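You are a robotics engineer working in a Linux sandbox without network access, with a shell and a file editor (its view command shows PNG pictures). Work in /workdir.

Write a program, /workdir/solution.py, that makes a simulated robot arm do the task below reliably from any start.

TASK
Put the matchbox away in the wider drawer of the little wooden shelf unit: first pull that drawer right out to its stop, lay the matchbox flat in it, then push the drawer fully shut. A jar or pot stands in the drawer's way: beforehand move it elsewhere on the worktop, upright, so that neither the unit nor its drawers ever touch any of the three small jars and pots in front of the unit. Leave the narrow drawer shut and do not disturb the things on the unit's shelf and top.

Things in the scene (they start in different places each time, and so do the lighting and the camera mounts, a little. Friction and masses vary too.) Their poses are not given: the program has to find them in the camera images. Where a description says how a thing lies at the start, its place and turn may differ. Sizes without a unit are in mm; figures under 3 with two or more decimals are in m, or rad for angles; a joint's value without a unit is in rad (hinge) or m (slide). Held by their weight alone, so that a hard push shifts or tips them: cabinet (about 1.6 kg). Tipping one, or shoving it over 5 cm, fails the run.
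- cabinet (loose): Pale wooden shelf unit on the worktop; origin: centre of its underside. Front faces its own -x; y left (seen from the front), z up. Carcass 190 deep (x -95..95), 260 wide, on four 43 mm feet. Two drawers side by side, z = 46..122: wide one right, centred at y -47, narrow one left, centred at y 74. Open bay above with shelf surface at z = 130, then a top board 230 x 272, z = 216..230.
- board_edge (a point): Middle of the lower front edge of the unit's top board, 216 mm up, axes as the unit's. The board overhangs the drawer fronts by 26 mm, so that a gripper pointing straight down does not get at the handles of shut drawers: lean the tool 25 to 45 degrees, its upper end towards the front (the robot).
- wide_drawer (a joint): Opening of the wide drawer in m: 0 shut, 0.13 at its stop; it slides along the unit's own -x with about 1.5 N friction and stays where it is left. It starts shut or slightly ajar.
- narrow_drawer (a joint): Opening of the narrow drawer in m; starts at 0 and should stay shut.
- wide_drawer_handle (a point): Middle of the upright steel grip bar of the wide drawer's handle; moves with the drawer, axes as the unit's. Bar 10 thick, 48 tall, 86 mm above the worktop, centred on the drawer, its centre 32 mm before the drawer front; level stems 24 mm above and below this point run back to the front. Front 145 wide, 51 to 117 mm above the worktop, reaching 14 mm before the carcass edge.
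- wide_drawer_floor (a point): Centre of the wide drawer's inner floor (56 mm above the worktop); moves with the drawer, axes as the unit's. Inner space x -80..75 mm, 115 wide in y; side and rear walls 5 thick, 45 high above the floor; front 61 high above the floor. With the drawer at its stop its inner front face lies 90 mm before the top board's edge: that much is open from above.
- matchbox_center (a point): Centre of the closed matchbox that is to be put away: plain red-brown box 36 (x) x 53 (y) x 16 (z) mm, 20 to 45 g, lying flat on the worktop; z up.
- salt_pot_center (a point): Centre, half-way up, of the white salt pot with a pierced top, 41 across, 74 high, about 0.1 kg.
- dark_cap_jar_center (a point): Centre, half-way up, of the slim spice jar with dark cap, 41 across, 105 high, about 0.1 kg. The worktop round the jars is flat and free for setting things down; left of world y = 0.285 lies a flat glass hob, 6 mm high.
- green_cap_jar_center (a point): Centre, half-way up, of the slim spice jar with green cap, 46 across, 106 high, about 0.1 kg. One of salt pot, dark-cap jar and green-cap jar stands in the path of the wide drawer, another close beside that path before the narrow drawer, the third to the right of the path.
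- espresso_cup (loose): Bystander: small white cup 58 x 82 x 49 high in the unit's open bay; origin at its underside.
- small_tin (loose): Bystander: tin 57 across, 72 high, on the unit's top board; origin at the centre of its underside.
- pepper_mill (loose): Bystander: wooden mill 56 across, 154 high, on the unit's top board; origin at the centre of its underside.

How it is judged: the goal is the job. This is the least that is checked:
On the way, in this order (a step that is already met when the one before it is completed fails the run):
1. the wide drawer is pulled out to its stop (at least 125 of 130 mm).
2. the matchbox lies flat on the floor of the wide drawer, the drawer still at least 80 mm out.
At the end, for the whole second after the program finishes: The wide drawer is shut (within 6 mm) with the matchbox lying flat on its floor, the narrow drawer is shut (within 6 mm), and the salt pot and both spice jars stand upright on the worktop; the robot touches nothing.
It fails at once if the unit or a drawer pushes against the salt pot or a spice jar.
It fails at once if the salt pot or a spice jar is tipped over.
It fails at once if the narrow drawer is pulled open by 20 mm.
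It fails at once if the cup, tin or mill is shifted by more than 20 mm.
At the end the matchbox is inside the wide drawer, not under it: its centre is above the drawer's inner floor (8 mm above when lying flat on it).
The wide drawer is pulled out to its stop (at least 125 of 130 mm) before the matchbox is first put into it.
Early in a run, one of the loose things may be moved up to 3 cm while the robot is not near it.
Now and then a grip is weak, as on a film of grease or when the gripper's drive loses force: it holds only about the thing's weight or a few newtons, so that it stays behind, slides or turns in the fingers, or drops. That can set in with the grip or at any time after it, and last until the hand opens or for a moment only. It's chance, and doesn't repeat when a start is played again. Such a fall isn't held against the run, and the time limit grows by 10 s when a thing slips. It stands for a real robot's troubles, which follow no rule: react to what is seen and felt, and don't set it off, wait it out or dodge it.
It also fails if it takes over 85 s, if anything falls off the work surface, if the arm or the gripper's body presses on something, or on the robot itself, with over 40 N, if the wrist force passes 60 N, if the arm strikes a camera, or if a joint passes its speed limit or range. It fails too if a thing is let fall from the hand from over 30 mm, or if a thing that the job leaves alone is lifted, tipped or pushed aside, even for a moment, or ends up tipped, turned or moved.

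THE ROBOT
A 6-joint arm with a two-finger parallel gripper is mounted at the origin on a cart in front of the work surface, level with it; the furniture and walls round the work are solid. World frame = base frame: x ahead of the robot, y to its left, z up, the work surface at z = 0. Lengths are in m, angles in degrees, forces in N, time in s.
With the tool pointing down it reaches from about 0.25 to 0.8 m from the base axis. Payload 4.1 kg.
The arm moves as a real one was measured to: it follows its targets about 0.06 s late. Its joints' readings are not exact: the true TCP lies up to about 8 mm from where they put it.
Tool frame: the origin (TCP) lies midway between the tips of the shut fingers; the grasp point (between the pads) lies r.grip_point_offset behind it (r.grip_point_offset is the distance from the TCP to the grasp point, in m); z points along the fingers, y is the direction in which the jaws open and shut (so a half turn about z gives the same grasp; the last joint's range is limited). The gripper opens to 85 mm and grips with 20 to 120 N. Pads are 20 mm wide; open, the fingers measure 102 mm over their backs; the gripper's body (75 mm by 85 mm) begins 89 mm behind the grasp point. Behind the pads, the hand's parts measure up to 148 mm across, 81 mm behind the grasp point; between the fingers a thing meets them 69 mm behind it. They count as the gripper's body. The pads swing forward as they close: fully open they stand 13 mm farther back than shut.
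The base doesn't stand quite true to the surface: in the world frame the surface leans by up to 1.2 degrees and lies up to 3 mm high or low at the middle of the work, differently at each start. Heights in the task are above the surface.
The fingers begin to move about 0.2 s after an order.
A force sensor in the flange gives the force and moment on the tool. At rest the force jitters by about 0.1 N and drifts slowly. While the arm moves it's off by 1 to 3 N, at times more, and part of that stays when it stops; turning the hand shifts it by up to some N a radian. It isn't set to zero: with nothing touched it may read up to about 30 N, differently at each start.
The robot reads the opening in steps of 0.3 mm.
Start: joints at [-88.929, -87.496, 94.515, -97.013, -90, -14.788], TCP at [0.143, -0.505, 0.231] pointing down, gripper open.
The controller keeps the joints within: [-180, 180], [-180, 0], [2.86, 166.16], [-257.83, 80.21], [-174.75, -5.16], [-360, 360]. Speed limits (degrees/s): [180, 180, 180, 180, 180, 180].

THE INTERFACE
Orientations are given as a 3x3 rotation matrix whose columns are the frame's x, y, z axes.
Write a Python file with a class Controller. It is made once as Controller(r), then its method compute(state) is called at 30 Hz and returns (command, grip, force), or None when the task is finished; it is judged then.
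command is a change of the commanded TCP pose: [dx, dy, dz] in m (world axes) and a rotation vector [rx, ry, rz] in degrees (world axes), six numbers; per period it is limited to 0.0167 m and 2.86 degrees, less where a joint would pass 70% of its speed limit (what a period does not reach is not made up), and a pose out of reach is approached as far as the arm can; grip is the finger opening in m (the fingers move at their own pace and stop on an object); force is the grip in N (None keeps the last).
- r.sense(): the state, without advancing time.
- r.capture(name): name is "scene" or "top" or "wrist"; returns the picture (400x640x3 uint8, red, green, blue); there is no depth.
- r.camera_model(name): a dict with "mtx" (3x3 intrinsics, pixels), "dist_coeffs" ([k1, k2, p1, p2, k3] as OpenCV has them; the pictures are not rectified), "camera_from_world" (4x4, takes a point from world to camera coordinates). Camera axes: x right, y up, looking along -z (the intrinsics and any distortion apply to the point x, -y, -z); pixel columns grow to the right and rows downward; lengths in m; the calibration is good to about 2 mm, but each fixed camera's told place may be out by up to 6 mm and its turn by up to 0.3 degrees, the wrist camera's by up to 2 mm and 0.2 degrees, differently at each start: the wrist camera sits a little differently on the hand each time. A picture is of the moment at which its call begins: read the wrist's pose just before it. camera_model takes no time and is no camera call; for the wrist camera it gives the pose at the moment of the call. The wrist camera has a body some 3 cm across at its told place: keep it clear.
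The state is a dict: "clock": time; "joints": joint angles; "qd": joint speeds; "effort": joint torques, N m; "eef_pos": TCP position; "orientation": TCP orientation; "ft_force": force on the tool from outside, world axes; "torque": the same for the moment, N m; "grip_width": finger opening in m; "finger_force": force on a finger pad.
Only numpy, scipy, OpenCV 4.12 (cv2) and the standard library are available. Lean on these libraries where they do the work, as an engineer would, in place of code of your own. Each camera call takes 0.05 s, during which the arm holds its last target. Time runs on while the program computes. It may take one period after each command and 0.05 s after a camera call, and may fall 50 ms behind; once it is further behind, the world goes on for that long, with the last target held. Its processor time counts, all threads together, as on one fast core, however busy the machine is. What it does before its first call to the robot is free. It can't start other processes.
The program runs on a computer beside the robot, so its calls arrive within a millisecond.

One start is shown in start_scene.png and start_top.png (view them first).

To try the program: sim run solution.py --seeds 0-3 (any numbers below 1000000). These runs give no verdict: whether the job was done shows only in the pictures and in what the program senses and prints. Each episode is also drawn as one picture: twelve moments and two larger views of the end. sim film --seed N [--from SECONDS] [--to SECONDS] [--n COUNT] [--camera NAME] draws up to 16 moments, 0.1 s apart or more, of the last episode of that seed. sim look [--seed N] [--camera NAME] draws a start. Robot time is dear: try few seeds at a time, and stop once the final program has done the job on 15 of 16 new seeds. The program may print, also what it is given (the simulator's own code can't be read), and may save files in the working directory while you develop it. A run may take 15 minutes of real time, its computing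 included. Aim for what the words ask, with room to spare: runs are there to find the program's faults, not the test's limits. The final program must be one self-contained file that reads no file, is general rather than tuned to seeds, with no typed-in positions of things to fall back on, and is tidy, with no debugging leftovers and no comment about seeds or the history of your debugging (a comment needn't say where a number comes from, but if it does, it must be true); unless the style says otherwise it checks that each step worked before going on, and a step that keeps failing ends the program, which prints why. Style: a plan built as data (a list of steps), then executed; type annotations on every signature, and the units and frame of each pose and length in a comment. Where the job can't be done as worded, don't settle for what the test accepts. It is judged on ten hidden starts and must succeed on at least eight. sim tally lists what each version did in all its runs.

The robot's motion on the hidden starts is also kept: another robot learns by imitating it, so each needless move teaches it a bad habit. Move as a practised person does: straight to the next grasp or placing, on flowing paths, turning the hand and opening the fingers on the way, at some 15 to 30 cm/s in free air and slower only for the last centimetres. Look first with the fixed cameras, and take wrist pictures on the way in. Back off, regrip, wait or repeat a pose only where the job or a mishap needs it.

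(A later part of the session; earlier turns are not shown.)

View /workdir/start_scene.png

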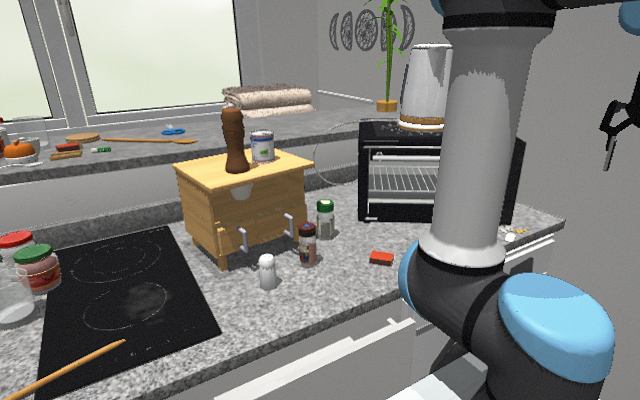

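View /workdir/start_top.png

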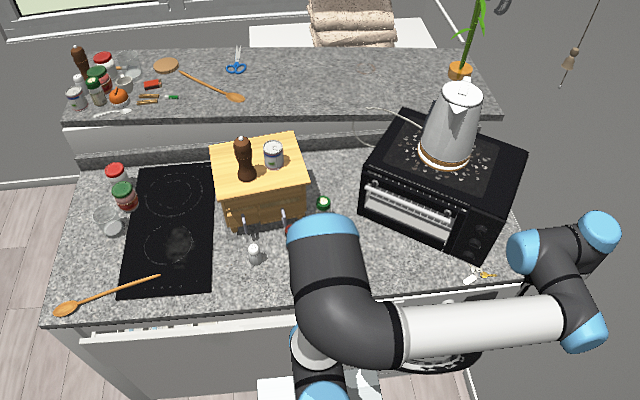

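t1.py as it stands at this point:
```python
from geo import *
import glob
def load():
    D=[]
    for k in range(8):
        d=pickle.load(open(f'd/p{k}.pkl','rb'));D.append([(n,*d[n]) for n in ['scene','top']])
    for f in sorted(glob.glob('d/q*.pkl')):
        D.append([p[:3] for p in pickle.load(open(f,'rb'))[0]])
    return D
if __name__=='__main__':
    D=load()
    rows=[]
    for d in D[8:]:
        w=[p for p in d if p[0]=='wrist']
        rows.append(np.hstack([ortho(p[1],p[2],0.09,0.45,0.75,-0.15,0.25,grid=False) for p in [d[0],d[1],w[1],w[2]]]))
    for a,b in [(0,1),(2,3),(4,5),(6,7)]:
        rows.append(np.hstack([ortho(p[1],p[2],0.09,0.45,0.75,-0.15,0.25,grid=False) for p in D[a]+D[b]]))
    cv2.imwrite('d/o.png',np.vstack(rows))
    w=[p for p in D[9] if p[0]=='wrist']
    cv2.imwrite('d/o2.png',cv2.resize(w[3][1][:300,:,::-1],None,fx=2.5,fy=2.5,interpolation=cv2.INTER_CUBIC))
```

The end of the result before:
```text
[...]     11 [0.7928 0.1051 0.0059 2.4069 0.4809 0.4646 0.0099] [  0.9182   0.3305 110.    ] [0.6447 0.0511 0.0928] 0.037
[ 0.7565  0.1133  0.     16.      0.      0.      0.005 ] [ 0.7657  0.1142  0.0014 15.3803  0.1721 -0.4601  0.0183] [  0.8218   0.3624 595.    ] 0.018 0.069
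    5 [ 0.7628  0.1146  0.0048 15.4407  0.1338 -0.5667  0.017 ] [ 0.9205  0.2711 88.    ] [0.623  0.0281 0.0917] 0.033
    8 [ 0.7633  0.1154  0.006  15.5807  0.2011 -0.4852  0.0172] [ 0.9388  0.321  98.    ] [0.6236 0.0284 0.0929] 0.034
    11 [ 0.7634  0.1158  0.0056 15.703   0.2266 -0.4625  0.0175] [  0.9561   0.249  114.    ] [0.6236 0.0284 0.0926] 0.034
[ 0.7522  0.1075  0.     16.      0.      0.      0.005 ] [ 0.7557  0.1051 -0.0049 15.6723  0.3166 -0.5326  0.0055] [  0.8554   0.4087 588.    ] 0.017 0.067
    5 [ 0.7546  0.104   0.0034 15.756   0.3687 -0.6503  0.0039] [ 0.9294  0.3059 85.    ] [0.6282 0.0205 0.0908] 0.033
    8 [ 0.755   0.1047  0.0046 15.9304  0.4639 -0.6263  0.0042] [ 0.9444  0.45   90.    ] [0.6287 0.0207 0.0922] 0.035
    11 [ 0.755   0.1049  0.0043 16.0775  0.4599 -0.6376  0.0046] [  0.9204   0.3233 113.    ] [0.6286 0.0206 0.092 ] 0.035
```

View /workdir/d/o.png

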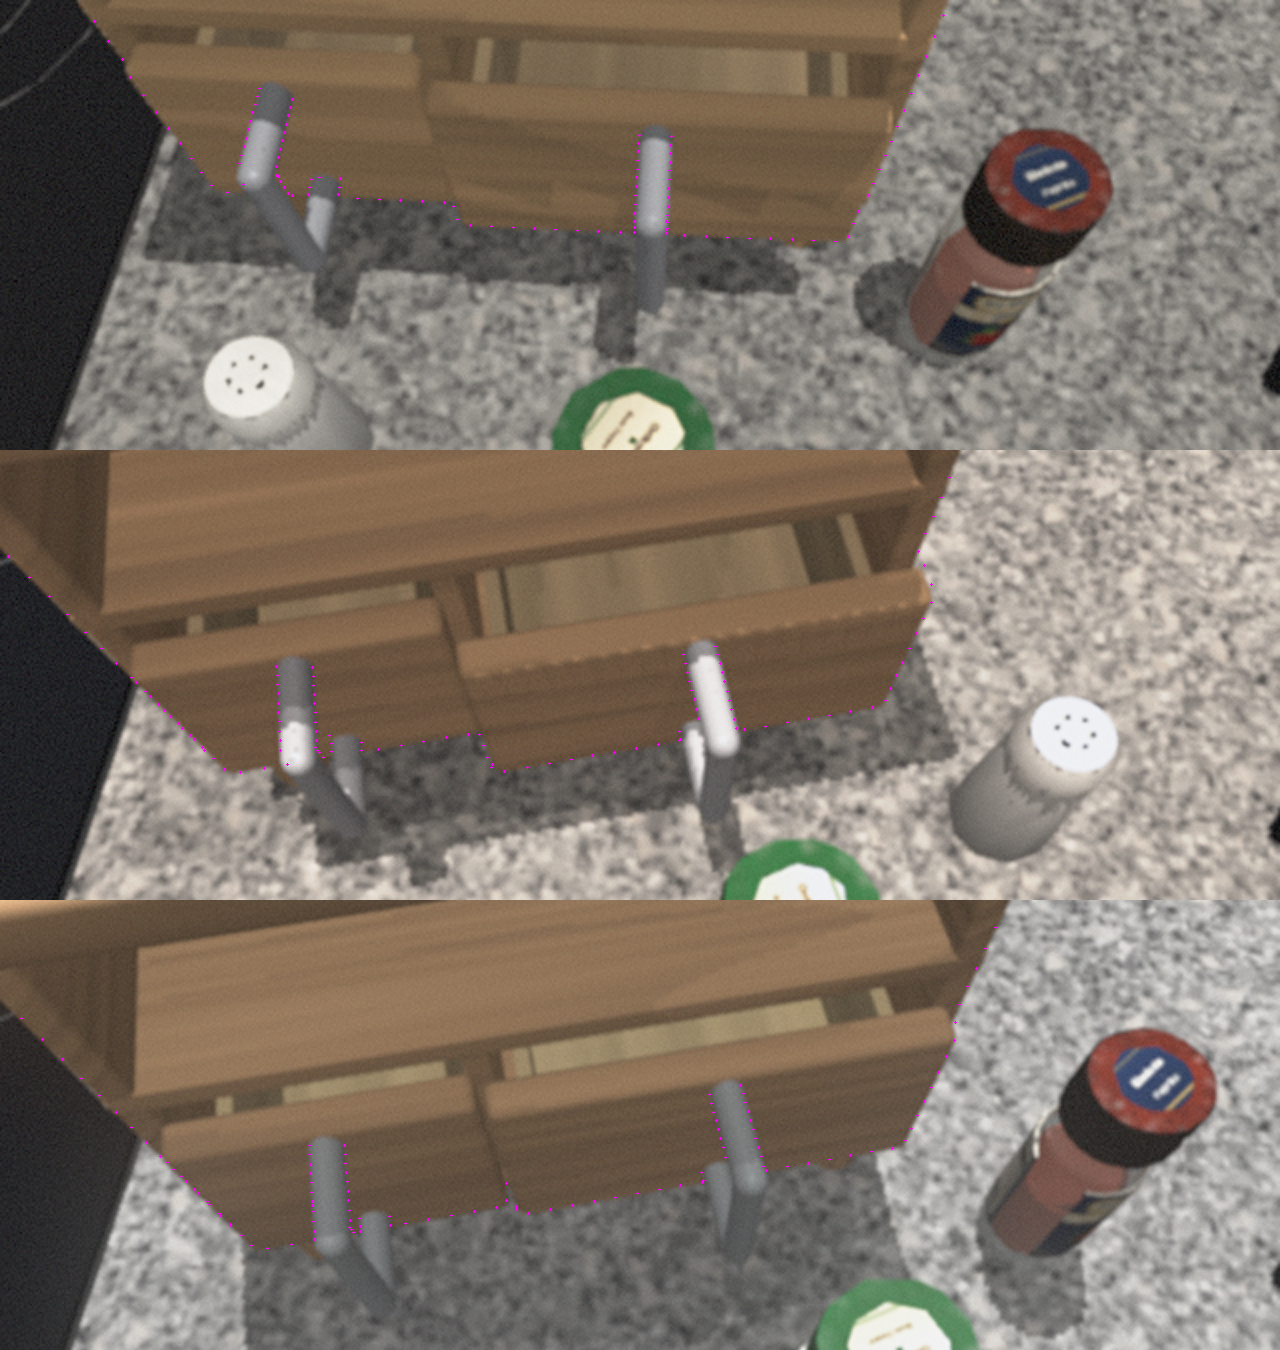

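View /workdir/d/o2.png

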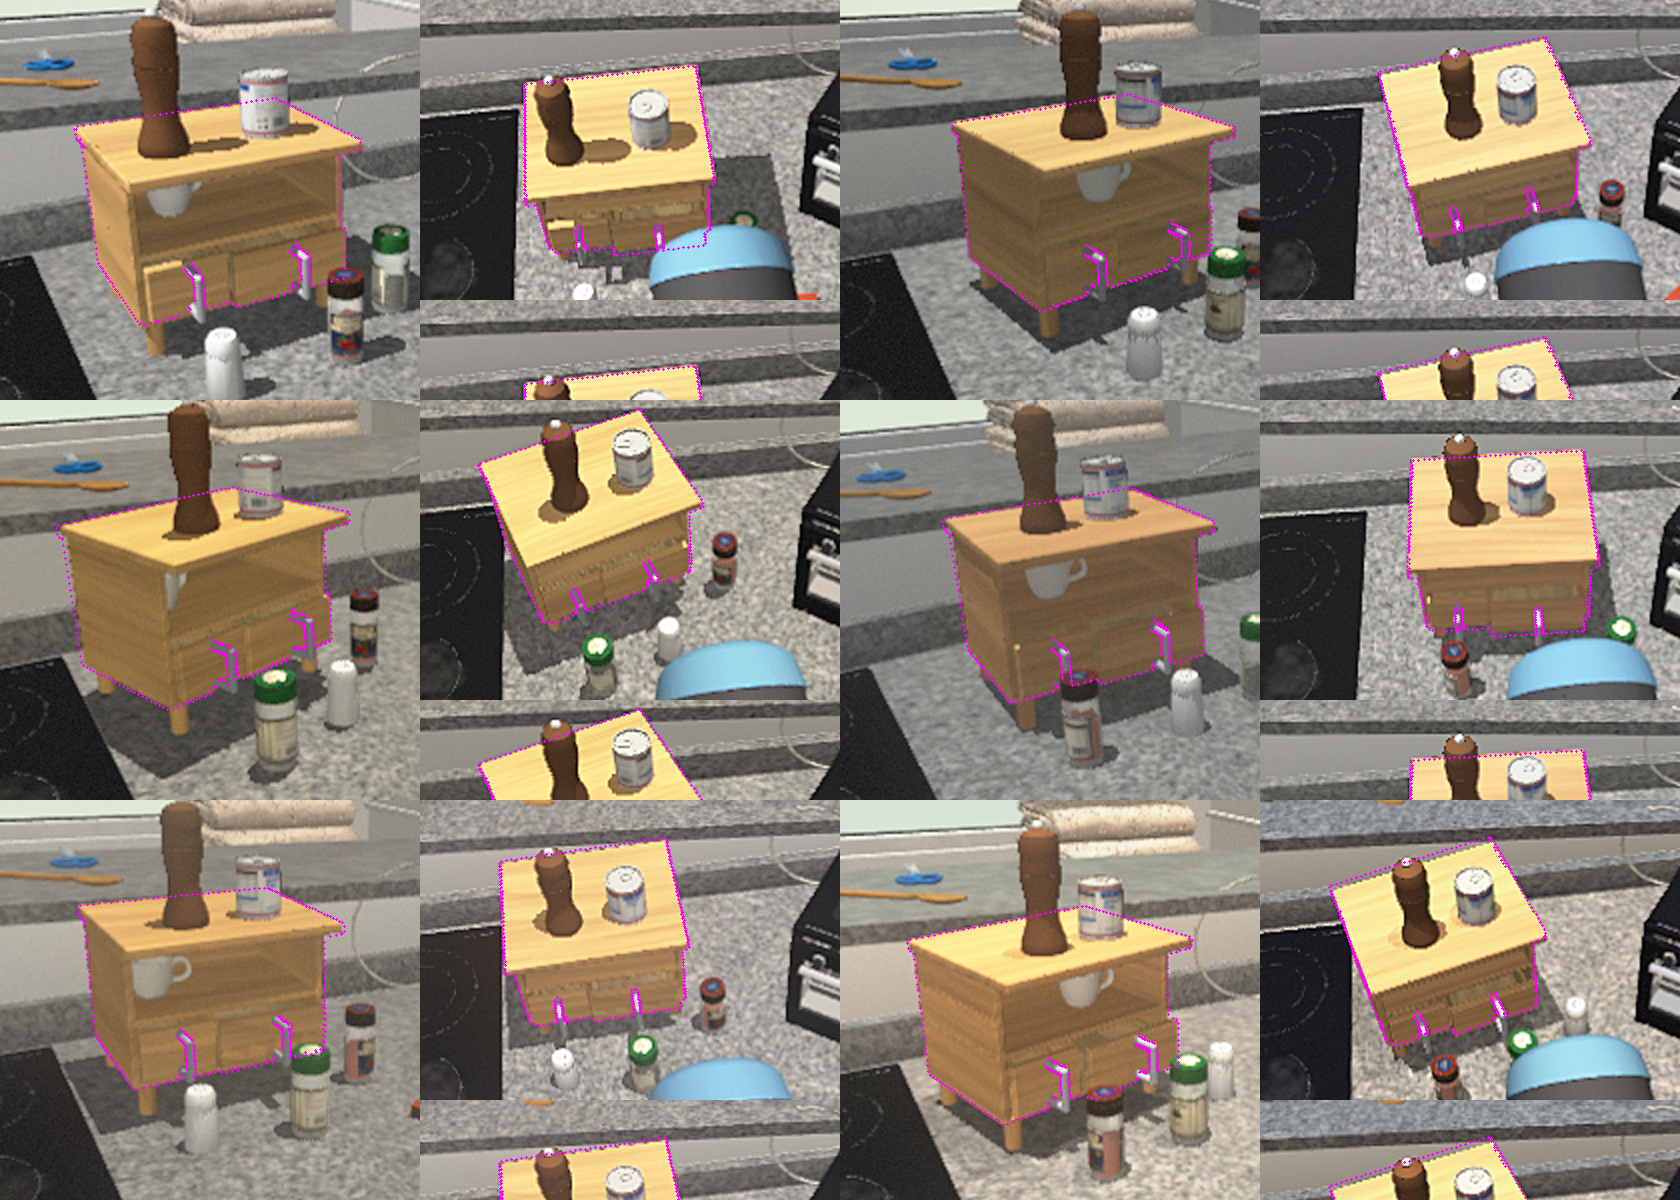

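```bash
cd /workdir; cat > head.py <<'E'
"""Put the matchbox away in the wide drawer of the shelf unit.

Conventions: lengths in m, angles in degrees, forces in N, times in s.
  world frame: the robot's base; x ahead, y left, z up.
  unit frame:  centre of the unit's underside; the front faces -x, y left, z up. Its plane
               z = 0 is the worktop, so it also carries the worktop's slight lean.
  hand pose:   [x, y, z, yaw, lean]: the TCP in the world frame, the heading of the wrist
               camera's side of the hand about world z, and how far the hand's upper end
               leans back from that heading. The jaws always open level.
"""
from __future__ import annotations

import copy
from collections import deque
from dataclasses import dataclass
from itertools import product
from typing import Any, Callable, Generator, Optional, Sequence

import cv2
import numpy as np
from scipy.optimize import least_squares
from scipy.spatial.transform import Rotation

cv2.setNumThreads(1)

Array = np.ndarray
Task = Generator[None, None, Any]  # yields once per control period

# ---------------------------------------------------------------- the things
# Wooden parts as (x, y, z) ranges in m, unit frame, drawers shut.
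BOARD = ((-0.135, 0.095), (-0.136, 0.136), (0.216, 0.230))
CARCASS = ((-0.095, 0.095), (-0.130, 0.130), (0.043, 0.216))
NARROW_FRONT = ((-0.109, -0.095), (0.0285, 0.1195), (0.051, 0.117))
WIDE_FRONT = ((-0.109, -0.095), (-0.1195, 0.0255), (0.051, 0.117))
WIDE_TRAY = ((-0.095, 0.065), (-0.1095, 0.0155), (0.051, 0.101))
WOOD_PARTS = ((BOARD, 0), (CARCASS, 0), (NARROW_FRONT, 0), (WIDE_FRONT, 1), (WIDE_TRAY, 1))  # 1: slides
WIDE_HANDLE = np.array([-0.141, -0.047, 0.086])  # m, unit frame, middle of the bar when shut
NARROW_HANDLE = np.array([-0.141, 0.074, 0.086])  # m, unit frame
BAR_RADIUS, BAR_HALF_HEIGHT, STEM_LENGTH = 0.005, 0.024, 0.032  # m
DRAWER_Y, DRAWER_FLOOR = -0.047, 0.056  # m, unit frame: the wide drawer's centre line and inner floor
DRAWER_TRAVEL = 0.130  # m
BOX_SIZE = np.array([0.053, 0.036, 0.016])  # m: length, width, height of the matchbox


@dataclass(frozen=True)
class Jar:
    """A jar or pot; lengths in m, heights above its underside."""

    name: str
    radius: float
    height: float
    grip_height: float


GREEN = Jar("green-cap jar", 0.023, 0.106, 0.068)
DARK = Jar("dark-cap jar", 0.0205, 0.105, 0.068)
SALT = Jar("salt pot", 0.0205, 0.074, 0.042)
JARS = (GREEN, DARK, SALT)


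@dataclass(frozen=True)
class Unit:
    """The shelf unit: params = [x, y, z (m, world), yaw, pitch, roll (degrees), opening (m)]."""

    params: Array

    @property
    def yaw(self) -> float:
        return float(self.params[3])

    @property
    def opening(self) -> float:
        return float(self.params[6])

    @property
    def rot(self) -> Array:
        return Rotation.from_euler("ZYX", self.params[3:6], degrees=True).as_matrix()

    def opened(self, opening: float) -> Unit:
        """The same unit with the wide drawer `opening` m out."""
        return Unit(np.r_[self.params[:6], opening])

    def world(self, points: Array | Sequence[float], slides: Array | float = 0.0) -> Array:
        """Unit frame to world frame, m; points with slides = 1 move with the wide drawer."""
        shifted = np.array(points, float)
        shifted[..., 0] -= slides * self.opening
        return shifted @ self.rot.T + self.params[:3]

    def local(self, points: Array) -> Array:
        """World frame to unit frame, m."""
        return (points - self.params[:3]) @ self.rot


@dataclass(frozen=True)
class Box:
    """The matchbox: centre of its underside (m, world) and heading of its long side (degrees, world)."""

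    base: Array
    yaw: float


def heading(yaw: float) -> Array:
    """Level unit vector `yaw` degrees from the x axis."""
    return np.array([np.cos(np.radians(yaw)), np.sin(np.radians(yaw)), 0.0])


UP = np.array([0.0, 0.0, 1.0])


# ---------------------------------------------------------------- seeing
class View:
    """A picture with its camera; `slack` (m) is how far the camera's told place may be out."""

    def __init__(self, image: Array, model: dict[str, Any], slack: float) -> None:
        self.image, self.slack = image, slack
        self.mtx = np.asarray(model["mtx"], float)
        self.dist = np.asarray(model["dist_coeffs"], float)
        extrinsic = np.diag([1.0, -1.0, -1.0]) @ np.asarray(model["camera_from_world"])[:3]
        self.rot = extrinsic[:, :3]  # world axes to OpenCV's camera axes
        self.eye = -self.rot.T @ extrinsic[:, 3]  # m, world

    def moved(self, offset: Array) -> View:
        """The same picture with the camera's place corrected by `offset` (m, world)."""
        other = copy.copy(self)
        other.eye = self.eye + offset
        return other

    def project(self, points: Array) -> Array:
        """World points (m) to pixels; the lenses' distortion is radial."""
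        cam = (points - self.eye) @ self.rot.T
        xy = cam[..., :2] / np.maximum(cam[..., 2:], 0.02)
        r2 = np.minimum(xy[..., :1] ** 2 + xy[..., 1:] ** 2, 1.5)
        return xy * (1 + r2 * (self.dist[0] + r2 * self.dist[1])) * np.diag(self.mtx)[:2] + self.mtx[:2, 2]

    def rays(self, pixels: Array) -> Array:
        """Lines of sight of pixels, world axes."""
        if not len(pixels):
            return np.zeros((0, 3))
        xy = cv2.undistortPoints(np.asarray(pixels, float).reshape(-1, 1, 2), self.mtx, self.dist)[:, 0]
        return np.c_[xy, np.ones(len(xy))] @ self.rot

    def inside(self, pixels: Array) -> Array:
        height, width = self.image.shape[:2]
        u, v = pixels[..., 0], pixels[..., 1]
        return (u > 2) & (u < width - 3) & (v > 2) & (v < height - 3)


def sample(image: Array, pixels: Array) -> Array:
    """Bilinear samples of an image at a 2-D array of pixel positions."""
    return cv2.remap(image, pixels.astype(np.float32), None, cv2.INTER_LINEAR, borderMode=cv2.BORDER_REPLICATE)


def level_grid(centre: Array, half: Sequence[float], step: float) -> Array:
    """A level grid of points round `centre`, `half` = its half sizes in x and y; all in m."""
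    xs, ys = (np.arange(-h, h + step / 2, step) for h in half)
    return centre + np.stack(np.broadcast_arrays(xs[:, None], ys[None], 0.0), -1)


def colours(image: Array) -> tuple[Array, ...]:
    return cv2.split(cv2.GaussianBlur(image.astype(np.float32), (0, 0), 0.7))


def woodness(image: Array) -> Array:
    """Large on the unit's wood, zero on the grey worktop and on steel."""
    red, green, blue = colours(image)
    return np.maximum(np.minimum(red - 1.15 * blue, 2.2 * (green - 1.05 * blue)), 0)


def redness(image: Array) -> Array:
    """0..1, large on the matchbox and on the dark cap's rim, in light or shade."""
    red, green, _ = colours(image)
    return np.clip(((red - green) / (red + 10) - 0.3) / 0.15, 0, 1)


def edge_strength(inner: Array, outer: Array) -> Array:
    """0..1: how clearly a colour channel falls from its inner value to nothing."""
    return np.clip((inner - 2 * outer) / (inner + 15), 0, 1)


def points_along(start: Array, end: Array, step: float) -> Array:
    """Rows [point, direction] every `step` m along a straight edge."""
    length = np.linalg.norm(end - start)
    count = max(2, int(length / step))
    points = start + ((np.arange(count) + 0.5) / count)[:, None] * (end - start)
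    return np.c_[points, np.tile((end - start) / length, (count, 1))]


def image_normals(view: View, points: Array, directions: Array) -> tuple[Array, Array]:
    """Pixels of world edge points (m), and unit normals to the left of the edges in the picture."""
    pixels = view.project(points)
    tangent = view.project(points + 0.001 * directions) - pixels
    return pixels, tangent[:, ::-1] * [1, -1] / (np.linalg.norm(tangent, axis=1, keepdims=True) + 1e-9)


def match_edges(view: View, channel: Array, pixels: Array, normals: Array, reach: float) -> tuple[Array, Array]:
    """Search `reach` pixels along each outward normal for the place where `channel` ends.

    Returns which were found and, for those, the normal (world axes) of the plane through the
    camera and the edge, scaled so that its product with a unit ray is a distance in pixels.
    """
    offsets = np.arange(-reach - 2, reach + 2.01, 0.5)
    profile = sample(channel, pixels[:, None] + offsets[:, None] * normals[:, None])
    offsets, drop = offsets[4:-4], profile[:, 3:-5] - profile[:, 5:-3]
    score = drop * (edge_strength(profile[:, :-8], profile[:, 8:]) > 0.3) * (1 - 0.5 * (offsets / reach) ** 2)
    rows, best = np.arange(len(pixels)), np.clip(score.argmax(1), 1, len(offsets) - 2)
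    before, peak, after = (drop[rows, best + k] for k in (-1, 0, 1))
    subpixel = np.clip(0.5 * (before - after) / np.minimum(before - 2 * peak + after, -1e-6), -1, 1)
    hits = pixels + (offsets[best] + 0.5 * subpixel)[:, None] * normals
    found = (score[rows, best] > 2) & view.inside(hits)
    planes = np.cross(view.rays(hits[found]), view.rays((hits + normals[:, ::-1] * [1, -1])[found]))
    return found, planes * view.mtx[0, 0] / np.linalg.norm(planes, axis=1, keepdims=True)


def edge_misfit(sights: Array, planes: Array) -> Array:
    """Distance in pixels of camera-to-point vectors from their matched edges."""
    return (sights * planes).sum(1) / np.linalg.norm(sights, axis=1)


def robust(misfit: Array, reach: float) -> Array:
    """Cauchy-weighted edge residuals, for stacking with plain Gaussian priors."""
    return 0.4 * np.sign(misfit) * np.sqrt(np.log1p((misfit / max(0.7, reach / 5)) ** 2))


def unit_outline(unit: Unit, view: View) -> tuple[Array, Array, Array]:
    """Where the unit's wood should end in the view, against the background or the handles.

    Returns rows [point (m, unit frame), slides], their pixels and their outward normals.
    """
    mask = np.zeros(view.image.shape[:2], np.uint8)
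    edges = []

    def paint(corners: Array, slides: int, value: int) -> None:
        pixels = np.int32(np.round(8 * view.project(unit.world(corners, slides))))
        cv2.fillConvexPoly(mask, cv2.convexHull(pixels), value, shift=3)

    def add(start: Array, end: Array, slides: int, step: float) -> None:
        points = points_along(start, end, step)
        edges.append(np.c_[points, np.full(len(points), slides)])

    for ranges, slides in WOOD_PARTS:
        corners = np.array(list(product(*ranges)))
        paint(corners, slides, 255)
        for corner, axis in product(range(8), (1, 2, 4)):
            if not corner & axis:
                add(corners[corner], corners[corner | axis], slides, 0.008)
    for handle, slides in ((NARROW_HANDLE, 0), (WIDE_HANDLE, 1)):
        eye = unit.local(view.eye) + [slides * unit.opening, 0, 0]
        top, low = handle + BAR_HALF_HEIGHT * UP, handle - BAR_HALF_HEIGHT * UP
        stem = np.array([STEM_LENGTH, 0, 0])
        for start, end in ((top + stem, top), (top, low), (low + stem, low)):
            side = np.cross(end - start, eye - start)
            side *= BAR_RADIUS / np.linalg.norm(side)
            paint(np.array([start + side, end + side, end - side, start - side]), slides, 0)
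            add(start + side, end + side, slides, 0.003)
            add(start - side, end - side, slides, 0.003)
    rows = np.vstack(edges)
    pixels, normals = image_normals(view, unit.world(rows[:, :3], rows[:, 6]), rows[:, 3:6] @ unit.rot.T)
    across = sample(mask, pixels[:, None] + np.array([[-3], [-1.6], [1.6], [3]]) * normals[:, None])
    step = across @ np.array([1.0, 1.0, -1.0, -1.0]) / 510
    keep = (abs(step) > 0.7) & view.inside(pixels)
    return rows[keep][:, [0, 1, 2, 6]], pixels[keep], normals[keep] * np.sign(step[keep])[:, None]


def guess_unit(top: View) -> Optional[Unit]:
    """Rough pose of the unit from the largest patch of wood at the height of its top board."""
    grid = level_grid(np.array([0.7, 0.1, BOARD[2][1]]), (0.3, 0.36), 0.004)  # m, world: the worktop
    rgb = sample(top.image, top.project(grid))
    brightness = rgb.max(-1)
    mask = cv2.morphologyEx(np.uint8(woodness(rgb) > 0.12 * brightness + 5), cv2.MORPH_OPEN, np.ones((3, 3)))
    count, labels, stats, _ = cv2.connectedComponentsWithStats(mask)
    if count < 2:
        return None
    patch = labels == 1 + stats[1:, cv2.CC_STAT_AREA].argmax()
    points = grid[patch & (brightness > 0.75 * np.percentile(brightness[patch], 85))]
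    yaw = (cv2.minAreaRect(np.float32(points[:, :2]))[2] + 45) % 90 - 45
    axes = np.array([heading(yaw), heading(yaw + 90)])
    low, high = np.percentile(points @ axes.T, [0.5, 99.5], axis=0)
    origin = np.array([high[0] - BOARD[0][1], (low[1] + high[1]) / 2]) @ axes
    return Unit(np.r_[origin, yaw, 0, 0, 0.01])


def fit_unit(prior: Unit, sigma: Array, views: list[View], reaches: Sequence[float]) -> tuple[Unit, list[View], float]:
    """Fit the unit's outline to the views; `sigma` is the doubt in each of the prior's params.

    Returns the unit, the views with their cameras' places corrected, and the share of the
    outline that was matched (0 if too little of it is in view).
    """
    woods = [woodness(view.image) for view in views]
    centre = np.r_[prior.params, np.zeros(3 * len(views))]
    spread = np.r_[sigma, np.repeat([view.slack for view in views], 3)]
    values, placed, share = centre, views, 0.0
    for reach in reaches:
        matches, expected = [], 0
        for index, (view, wood) in enumerate(zip(placed, woods)):
            rows, pixels, normals = unit_outline(Unit(values[:7]), view)
            if len(rows):
                found, planes = match_edges(view, wood, pixels, normals, reach)
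                matches.append(np.c_[rows[found], planes, np.full(len(planes), index)])
                expected += len(rows)
        if sum(map(len, matches)) < 25:
            return prior, views, 0.0
        table = np.vstack(matches)

        def misfit(trial: Array) -> Array:
            eyes = np.array([view.eye for view in views]) + trial[7:].reshape(-1, 3)
            sights = Unit(trial[:7]).world(table[:, :3], table[:, 3]) - eyes[table[:, 7].astype(int)]
            return edge_misfit(sights, table[:, 4:7])

        steps = least_squares(lambda s: np.r_[robust(misfit(centre + s * spread), reach), s],
                              (values - centre) / spread, ftol=1e-3, max_nfev=8).x
        values = centre + steps * spread
        placed = [view.moved(offset) for view, offset in zip(views, values[7:].reshape(-1, 3))]
        share = float((abs(misfit(values)) < 1.5).sum() / expected)
    return Unit(values[:7]), placed, share


def ring_mean(image: Array, inner: float, outer: float) -> Array:
    """Mean of the image over a ring round each pixel; radii in pixels."""
    span = np.arange(-int(outer) - 1, int(outer) + 2)
    radius = np.hypot(span[:, None], span[None])
    kernel = np.clip(outer + 0.5 - radius, 0, 1) * (np.clip(radius - inner + 0.5, 0, 1) if inner else 1)
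    return cv2.filter2D(image, -1, np.float32(kernel / kernel.sum()), borderType=cv2.BORDER_REPLICATE)


def top_score(jar: Jar, rgb: Array, step: float) -> Array:
    """How much each place of a level picture (`step` m a pixel) looks like the middle of the jar's top."""

    def ring(image: Array, inner: float, outer: float) -> Array:  # radii in mm
        return ring_mean(image, inner * 0.001 / step, outer * 0.001 / step)

    red, green, blue = colours(rgb)
    if jar is GREEN:  # a green rim round a pale label
        rim = np.clip(((green - np.maximum(red, blue)) / (green + 10) - 0.08) / 0.15, 0, 1)
        return ring(rim, 15.5, 21) - ring(rim, 0, 11) - 0.5 * ring(rim, 23, 27)
    if jar is DARK:  # a red rim round a blue label
        rim = redness(rgb)
        return ring(rim, 12.5, 18) - ring(rim, 0, 9) - ring(rim, 20, 24)
    # The salt pot: a white disc, brighter than all round it, with no green rim.
    size = 2 * round(0.002 / step) + 1
    white = np.log(cv2.medianBlur(cv2.dilate(rgb.min(-1), np.ones((2, 2))), size).astype(np.float32) + 10)
    light = np.log(np.maximum(red, green) + 10)
    level = np.percentile(white, 75)
    white, light = np.maximum(white, level - 0.35), np.maximum(light, level - 0.1)
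    disc = ring(white, 0, 12)
    uneven = np.sqrt(np.maximum(ring(white**2, 0, 11) - ring(white, 0, 11) ** 2, 0))
    greenish = np.clip((green - np.maximum(red, blue)) / (green + 10), 0, 1)
    return 3 * (disc - ring(light, 14, 20) - uneven - 2 * ring(greenish, 0, 22))


def find_jar(jar: Jar, view: View, unit: Unit, near: Array, half: Sequence[float], step: float) -> tuple[Array, float]:
    """Centre of the jar's underside (m, world) and a score, from its top seen in the view.

    The search covers `half` m in the unit's x and y round `near`, the expected underside (m, world).
    """
    border = 0.028  # m: room for the filters
    grid = level_grid(unit.local(near) + jar.height * UP, np.add(half, border), step)
    pixels = view.project(unit.world(grid))
    score = top_score(jar, sample(view.image, pixels), step)
    whole = cv2.erode(np.uint8(view.inside(pixels)), np.ones((2 * round(0.016 / step) + 1,) * 2), borderValue=0)
    score[whole == 0] = -1
    row, column = np.unravel_index(score.argmax(), score.shape)
    peak = score[row, column]
    window = np.s_[max(row - 4, 0):row + 5, max(column - 4, 0):column + 5]
    weights = np.maximum(score[window] - peak + 0.1 * abs(peak), 0) + 1e-9
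    top = (grid[window] * weights[..., None]).sum((0, 1)) / weights.sum()
    return unit.world(top - jar.height * UP), float(peak)


def find_box(view: View, unit: Unit, near: Array, half: Sequence[float]) -> Optional[Box]:
    """The matchbox's red top, lying flat within `half` m (unit's x, y) of `near`, its underside (m, world)."""
    step = 0.002  # m a pixel
    grid = level_grid(unit.local(near) + BOX_SIZE[2] * UP, half, step)
    pixels = view.project(unit.world(grid))
    mask = np.uint8((redness(sample(view.image, pixels)) > 0.5) & view.inside(pixels))
    best, least = None, 0.3
    for contour in cv2.findContours(mask, cv2.RETR_EXTERNAL, cv2.CHAIN_APPROX_NONE)[0]:
        if len(contour) < 40:
            continue
        corners = grid[0, 0, :2] + step * cv2.boxPoints(cv2.minAreaRect(contour))[:, ::-1]
        short, long = sorted((corners[1] - corners[0], corners[2] - corners[1]), key=np.linalg.norm)
        size = np.linalg.norm([long, short], axis=1) + step
        left, upper, width, height = cv2.boundingRect(contour)
        filled = mask[upper:upper + height, left:left + width].sum() * step**2 / size.prod()
        error = np.linalg.norm(np.log(np.r_[size / BOX_SIZE[:2], min(filled / 0.9, 1) ** 1.5]))
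        if error < least:
            base = unit.world(np.r_[corners.mean(0), grid[0, 0, 2] - BOX_SIZE[2]])
            best, least = Box(base, unit.yaw + np.degrees(np.arctan2(long[1], long[0]))), error
    return best


def fit_box(rough: Box, views: list[View], unit: Unit) -> Optional[Box]:
    """Refine the matchbox's pose, its height included, on the edges of its top in wrist views."""
    corners = np.array([[1, 1, 1], [-1, 1, 1], [-1, -1, 1], [1, -1, 1]]) * BOX_SIZE * [0.5, 0.5, 1]
    rim = np.vstack([points_along(corners[k], corners[k - 1], 0.003) for k in range(4)])
    spread = np.array([0.01, 0.01, 0.006, 10.0])  # m, m, m, degrees
    tilt = unit.rot

    def turned(vectors: Array, yaw: float) -> Array:
        return vectors @ np.array([heading(yaw - unit.yaw), heading(yaw - unit.yaw + 90), UP]) @ tilt.T

    channels = []
    for view in views:
        red, green, _ = colours(view.image)
        channels.append(np.maximum(red - 1.2 * green, 0))
    centre = values = np.r_[rough.base, rough.yaw]
    for reach in (10, 3):
        matches = []
        for view, channel in zip(views, channels):
            points = values[:3] + turned(rim[:, :3], values[3])
            found, planes = match_edges(view, channel, *image_normals(view, points, turned(rim[:, 3:], values[3])), reach)
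            matches.append(np.c_[rim[found, :3], planes, np.tile(view.eye, (len(planes), 1))])
        table = np.vstack(matches)

        def misfit(trial: Array) -> Array:
            return edge_misfit(trial[:3] + turned(table[:, :3], trial[3]) - table[:, 6:], table[:, 3:6])

        values = centre + spread * least_squares(lambda s: np.r_[robust(misfit(centre + s * spread), reach), s],
                                                 (values - centre) / spread, ftol=1e-3, max_nfev=10).x
    matched = (abs(misfit(values)) < 1.2).sum() / (len(rim) * len(views))
    return Box(values[:3], float(values[3])) if matched > 0.65 else None
E
cat > t3.py <<'E'
from t1 import *
from head import *
import time
D=load()
for d in D:
    V=[View(p[1],p[2],0.005 if p[0]!='wrist' else 1e-4) for p in d]
    t=time.process_time();g=guess_unit(V[1]);t1=time.process_time()
    u,pl,q=fit_unit(g,np.array([.03,.03,.004,5,.7,.7,.02]),V[:2],(12,5,3))
    print(g.params[[0,1,3]],u.params,round(q,2),(pl[0].eye-V[0].eye)*1e3,(pl[1].eye-V[1].eye)*1e3,round(t1-t,3),round(time.process_time()-t1,3))
    def jars(v,u,step):
        t=time.process_time();s=''
        for j in JARS:
            p,sc=find_jar(j,v,u,u.world([-.2,-.06,0]),(.11,.22),step);s+=f'{j.name[:5]} {(u.local(p)[:2]*1e3).round(1)} {sc:.2f} | '
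        t1=time.process_time()
        b=find_box(v,u,u.world([-.28,-.2,0]),(.2,.3))
        print('      ',s,round(t1-t,3),b and (b.base.round(3),round(b.yaw%180)),round(time.process_time()-t1,3));return b
    jars(pl[0],u,.002);jars(pl[1],u,.002)
    if len(d)>2:
        W=[]
        for k in (2,5,8,11,14):
            t=time.process_time()
            w,_,q=fit_unit(u,np.array([.008,.008,.006,.5,.5,.5,.01]),[V[k]],(14,5,3))
            print('   ',k,w.params,round(q,2),w.world(WIDE_HANDLE,1),round(time.process_time()-t,3))
            b=jars(V[k],w,.002)
            if b:
                t=time.process_time();f=fit_box(b,[V[k]],u);W.append(V[k]);print('         box',f,fit_box(b,W,u),round(time.process_time()-t,3))
E
OMP_NUM_THREADS=1 python3 t3.py
```

```text
[0.709 0.092 0.   ] [ 0.7048  0.095   0.0001  0.6572 -0.0785  0.6768  0.012 ] 0.89 [ 2.4882 -1.7077  4.4812] [-2.3712  1.6247 -4.6288] 0.005 0.059
       green [-133.3 -176.9] 0.52 | dark- [-206.  -70.] 0.84 | salt  [-202.2   74.9] 1.07 |  0.05 (array([ 0.463, -0.166, -0.003]), 177) 0.01
       green [-130.8 -178. ] 0.58 | dark- [-260. -248.] 0.05 | salt  [-201.8   75.2] 0.76 |  0.046 (array([ 0.464, -0.172, -0.003]), 1) 0.007
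[ 0.737   0.0586 11.3099] [ 0.7443  0.0611 -0.0004 11.2372 -0.7761 -0.1079  0.0013] 0.93 [-0.3539 -2.2035 -1.0995] [0.1498 2.134  1.6581] 0.003 0.06
       green [-212.8  -54.4] 0.72 | dark- [-139.4 -168.1] 0.52 | salt  [-220.4   73. ] 1.15 |  0.045 (array([ 0.488, -0.221, -0.004]), 128) 0.009
       green [-322. -292.] 0.00 | dark- [-136.6 -172.1] 0.86 | salt  [-217.7   69.7] 0.75 |  0.046 (array([ 0.481, -0.23 , -0.004]), 38) 0.009
[ 0.7742  0.125  18.435 ] [ 0.7871  0.1239 -0.0046 19.0367  0.758   0.2111  0.0059] 0.92 [-3.1316  3.6634  2.6791] [ 2.7731 -3.6349  4.56  ] 0.005 0.068
       green [-218.5   77.4] 0.76 | dark- [-126.1 -175.9] 0.52 | salt  [-212.4  -37.2] 0.76 |  0.046 (array([ 0.477, -0.267, -0.   ]), 171) 0.009
       green [-217.9   78.9] 0.79 | dark- [-125.1 -179.6] 0.83 | salt  [-210.5  -38.2] 0.93 |  0.047 (array([ 0.475, -0.267, -0.   ]), 170) 0.009
[0.757 0.036 0.   ] [ 0.7535  0.0353  0.0005 -0.9635  0.1498  0.5579  0.0153] 0.91 [1.9286 1.8035 0.8498] [-1.831  -1.7852 -1.6058] 0.005 0.063
       green [-171.1 -173.4] 0.69 | dark- [-193.    80.9] 0.58 | salt  [-200.4  -47.6] 1.09 |  0.046 None 0.009
       green [-168.6 -171.8] 0.83 | dark- [-192.1   80.8] 0.86 | salt  [-102.2 -269.1] 0.31 |  0.048 (array([ 0.477, -0.25 , -0.002]), 151) 0.01
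[0.7631 0.1151 4.0856] [ 0.7731  0.1212 -0.0005  4.8232  0.0755  0.7115  0.0009] 0.9 [-2.8202 -2.3729 -1.9925] [2.5437 2.2018 2.7885] 0.005 0.083
       green [-190.4   76.4] 0.80 | dark- [-214.  -58.] 0.71 | salt  [-115.  -166.1] 0.43 |  0.059 (array([ 0.431, -0.121, -0.003]), 24) 0.015
       green [-189.1   76.9] 0.78 | dark- [-214.   -58.6] 0.90 | salt  [-114.1 -168.2] 0.63 |  0.057 None 0.013
[0.7369 0.1191 6.7662] [0.7405 0.1199 0.0014 7.0062 0.4444 0.0376 0.019 ] 0.91 [-2.255  -0.3722 -2.1399] [ 2.1542  0.3478 -0.0057] 0.006 0.071
       green [-216.7   61. ] 0.73 | dark- [-206.  -46.] 0.66 | salt  [-111.6 -169.4] 0.50 |  0.049 (array([ 0.45 , -0.11 ,  0.004]), 142) 0.01
       green [-216.7   61.2] 0.81 | dark- [-206.  -46.] 0.71 | salt  [-114.2 -171.1] 0.64 |  0.051 None 0.009
[0.7676 0.0732 2.8624] [ 0.763   0.074   0.0015  3.5519 -0.402   0.6205  0.0053] 0.92 [1.7475 1.6554 1.6175] [-1.6195 -1.6764 -3.9346] 0.006 0.074
       green [-146.8 -174.6] 0.63 | dark- [-202.4  -76.7] 0.61 | salt  [-207.8   69.4] 0.94 |  0.048 (array([ 0.483, -0.158, -0.003]), 139) 0.009
       green [-144.3 -176.9] 0.80 | dark- [-198.  -80.] 0.38 | salt  [-206.9   67.4] 0.95 |  0.049 None 0.009
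[0.753 0.084 0.   ] [ 0.7657  0.0852 -0.002   0.5616  0.6372 -0.1286  0.0108] 0.9 [-3.0956 -1.6725 -2.4759] [2.7423 1.6394 5.5748] 0.006 0.073
       green [-205.1   82.9] 0.75 | dark- [-212.8  -40. ] 0.68 | salt  [-123.7 -165.3] 0.37 |  0.048 (array([ 0.495, -0.127,  0.002]), 31) 0.009
       green [-202.4   83.2] 0.80 | dark- [-212.  -39.] 0.88 | salt  [-127.1 -167.1] 0.50 |  0.051 None 0.009
[0.785 0.1   0.   ] [0.7886 0.1034 0.0002 1.8316 0.617  0.4973 0.0084] 0.92 [-0.8946 -0.3167 -1.6027] [0.7935 0.2232 1.2491] 0.006 0.067
       green [-219.   -45.2] 0.59 | dark- [-126. -170.] 0.29 | salt  [-191.5   81.8] 1.00 |  0.049 (array([ 0.529, -0.104,  0.001]), 28) 0.01
       green [-217.   -45.4] 0.80 | dark- [-124.8 -170.1] 0.65 | salt  [-188.8   82.5] 0.78 |  0.048 None 0.009
    2 [0.7886 0.1034 0.0002 1.8316 0.617  0.4973 0.0084] 0.0 [0.6418 0.0509 0.0874] 0.011
       green [-322. -292.] 0.00 | dark- [-269.  -203.4] 0.05 | salt  [-308.  -56.] 0.11 |  0.05 (array([ 0.532, -0.105,  0.001]), 28) 0.01
         box Box(base=array([ 0.5317, -0.105 ,  0.0022]), yaw=29.546702986376378) Box(base=array([ 0.5317, -0.105 ,  0.0022]), yaw=29.546702986376378) 0.024
    5 [0.7886 0.1034 0.0002 1.8316 0.617  0.4973 0.0084] 0.0 [0.6418 0.0509 0.0874] 0.012
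       green [-214.7  -44.9] 0.81 | dark- [-304. -214.] 0.05 | salt  [-188.8   82.8] 1.05 |  0.05 (array([ 0.54 , -0.126,  0.001]), 28) 0.01
         box Box(base=array([ 0.539 , -0.1255,  0.0056]), yaw=29.61637577839036) None 0.031
    8 [0.7923 0.1045 0.0055 2.0686 0.5948 0.4657 0.0092] 0.85 [0.6448 0.0515 0.0927] 0.034
       green [-220.5  -46. ] 0.87 | dark- [-152.  -162.9] 0.09 | salt  [-193.5   80.3] 1.09 |  0.047 (array([ 0.54 , -0.125,  0.006]), 30) 0.01
         box Box(base=array([ 0.5397, -0.1243,  0.0085]), yaw=29.35975697353355) Box(base=array([ 0.5395, -0.1245,  0.008 ]), yaw=29.394873062084134) 0.032
    11 [0.7926 0.105  0.0057 2.4036 0.5801 0.428  0.0098] 0.92 [0.6448 0.0511 0.0929] 0.036
       green [-220.8  -45.5] 0.87 | dark- [-126.6 -170.8] 0.69 | salt  [-192.7   80.9] 1.00 |  0.047 (array([ 0.54 , -0.125,  0.007]), 29) 0.01
         box Box(base=array([ 0.54  , -0.1247,  0.0079]), yaw=29.60837632241214) Box(base=array([ 0.5397, -0.1245,  0.0081]), yaw=29.410672528992716) 0.035
    14 [0.7886 0.1034 0.0002 1.8316 0.617  0.4973 0.0084] 0.0 [0.6418 0.0509 0.0874] 0.011
       green [-216. -202.] 0.00 | dark- [-306.4 -243.6] 0.07 | salt  [-315.6 -163.3] 0.06 |  0.049 (array([ 0.54 , -0.125,  0.001]), 30) 0.01
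         box Box(base=array([ 0.5389, -0.1255,  0.0048]), yaw=29.50607423642856) Box(base=array([ 0.5396, -0.1252,  0.0066]), yaw=29.421329021995113) 0.042
[ 0.7554  0.1127 15.7512] [ 0.7618  0.1136  0.0001 15.2987  0.3127 -0.422   0.017 ] 0.91 [-1.9709 -1.3785 -2.3046] [1.7935 1.3528 2.1834] 0.005 0.066
       green [-212.5  -56.6] 0.72 | dark- [-206.6   66. ] 0.79 | salt  [-158.1 -166.7] 0.40 |  0.046 None 0.009
       green [-210.4  -58.7] 0.88 | dark- [-206.   66.] 0.89 | salt  [-161.9 -168.3] 0.45 |  0.047 (array([ 0.422, -0.231,  0.004]), 157) 0.009
    2 [ 0.7618  0.1136  0.0001 15.2987  0.3127 -0.422   0.017 ] 0.0 [0.6221 0.0274 0.0873] 0.011
       green [-207.3  -91.4] 0.17 | dark- [-322. -274.] 0.00 | salt  [-306. -266.] 0.10 |  0.049 (array([ 0.437, -0.229,  0.004]), 157) 0.01
         box Box(base=array([ 0.4369, -0.2294,  0.0058]), yaw=156.9894473821905) Box(base=array([ 0.4369, -0.2294,  0.0058]), yaw=156.9894473821905) 0.022
    5 [ 0.7625  0.1145  0.0045 15.3981  0.2956 -0.5299  0.0168] 0.92 [0.6231 0.0281 0.0918] 0.035
       green [-213.1  -58.7] 0.83 | dark- [-208.   65.] 0.81 | salt  [-262.   46.] 0.10 |  0.049 (array([ 0.438, -0.227,  0.009]), 158) 0.009
         box Box(base=array([ 0.4381, -0.2277,  0.0101]), yaw=156.9187197902733) Box(base=array([ 0.4375, -0.2295,  0.0059]), yaw=156.92593772296482) 0.029
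    8 [ 0.763   0.1153  0.0057 15.5308  0.3468 -0.4459  0.017 ] 0.97 [0.6236 0.0285 0.093 ] 0.035
       green [-213.5  -57.2] 0.88 | dark- [-208.    65.4] 0.84 | salt  [-160.5 -169.4] 0.83 |  0.05 None 0.01
    11 [ 0.7632  0.1157  0.0054 15.6847  0.3435 -0.4701  0.0174] 0.96 [0.6236 0.0284 0.0927] 0.034
       green [-213.5  -56.9] 0.78 | dark- [-208.   66.] 0.85 | salt  [-161.6 -168.4] 0.67 |  0.048 None 0.01
    14 [ 0.7618  0.1136  0.0001 15.2987  0.3127 -0.422   0.017 ] 0.0 [0.6221 0.0274 0.0873] 0.011
       green [-224. -124.] 0.00 | dark- [-322. -290.] 0.00 | salt  [-298. -258.] 0.11 |  0.048 (array([ 0.438, -0.229,  0.004]), 157) 0.009
         box Box(base=array([ 0.4383, -0.2284,  0.0081]), yaw=156.7467442987925) Box(base=array([ 0.4379, -0.2295,  0.0056]), yaw=156.9860583103484) 0.032
[ 0.7517  0.1069 15.8192] [ 0.7561  0.1061 -0.0029 15.6441  0.4135 -0.3735  0.0044] 0.92 [2.8873 0.7585 2.0948] [-3.0082 -0.7347  2.4114] 0.005 0.068
       green [-204.5  -76.9] 0.72 | dark- [-137.7 -174.7] 0.57 | salt  [-198.3   74.6] 0.87 |  0.048 None 0.009
       green [-201.1  -77.1] 0.86 | dark- [-133.6 -179.5] 0.84 | salt  [-197.5   73.9] 1.07 |  0.048 None 0.009
    2 [ 0.7561  0.1061 -0.0029 15.6441  0.4135 -0.3735  0.0044] 0.0 [0.6292 0.0223 0.0845] 0.012
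       green [-205.  -77.] 0.85 | dark- [-322. -276.] 0.00 | salt  [-297.8 -260. ] 0.27 |  0.051 (array([ 0.424, -0.162,  0.001]), 23) 0.01
         box Box(base=array([ 0.4234, -0.1624,  0.0033]), yaw=22.5439884217124) Box(base=array([ 0.4234, -0.1624,  0.0033]), yaw=22.5439884217124) 0.024
    5 [ 0.7543  0.1039  0.0036 15.7268  0.4376 -0.5469  0.0038] 0.94 [0.628  0.0204 0.0912] 0.035
       green [-204.3  -76.6] 0.91 | dark- [-322. -280.] 0.00 | salt  [-198.9   72.7] 1.20 |  0.049 None 0.009
    8 [ 0.7549  0.1048  0.0045 15.9425  0.5173 -0.5303  0.0042] 0.95 [0.6287 0.0207 0.0922] 0.034
       green [-204.9  -75.3] 0.89 | dark- [-161.1 -171.3] 0.09 | salt  [-198.6   73.2] 1.12 |  0.05 None 0.01
    11 [ 0.7549  0.105   0.0043 16.0839  0.5026 -0.563   0.0046] 0.94 [0.6286 0.0206 0.0921] 0.036
       green [-205.2  -75.1] 0.89 | dark- [-134.7 -179. ] 0.65 | salt  [-198.6   73.3] 0.97 |  0.049 None 0.009
    14 [ 0.7561  0.1061 -0.0029 15.6441  0.4135 -0.3735  0.0044] 0.0 [0.6292 0.0223 0.0845] 0.011
       green [-208.6 -112. ] 0.11 | dark- [-322. -292.] 0.00 | salt  [-290.5 -252.4] 0.22 |  0.048 (array([ 0.423, -0.162,  0.001]), 23) 0.01
         box Box(base=array([ 0.4238, -0.1623,  0.0058]), yaw=22.575704006447964) Box(base=array([ 0.4235, -0.1623,  0.0042]), yaw=22.576650001030444) 0.027
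```

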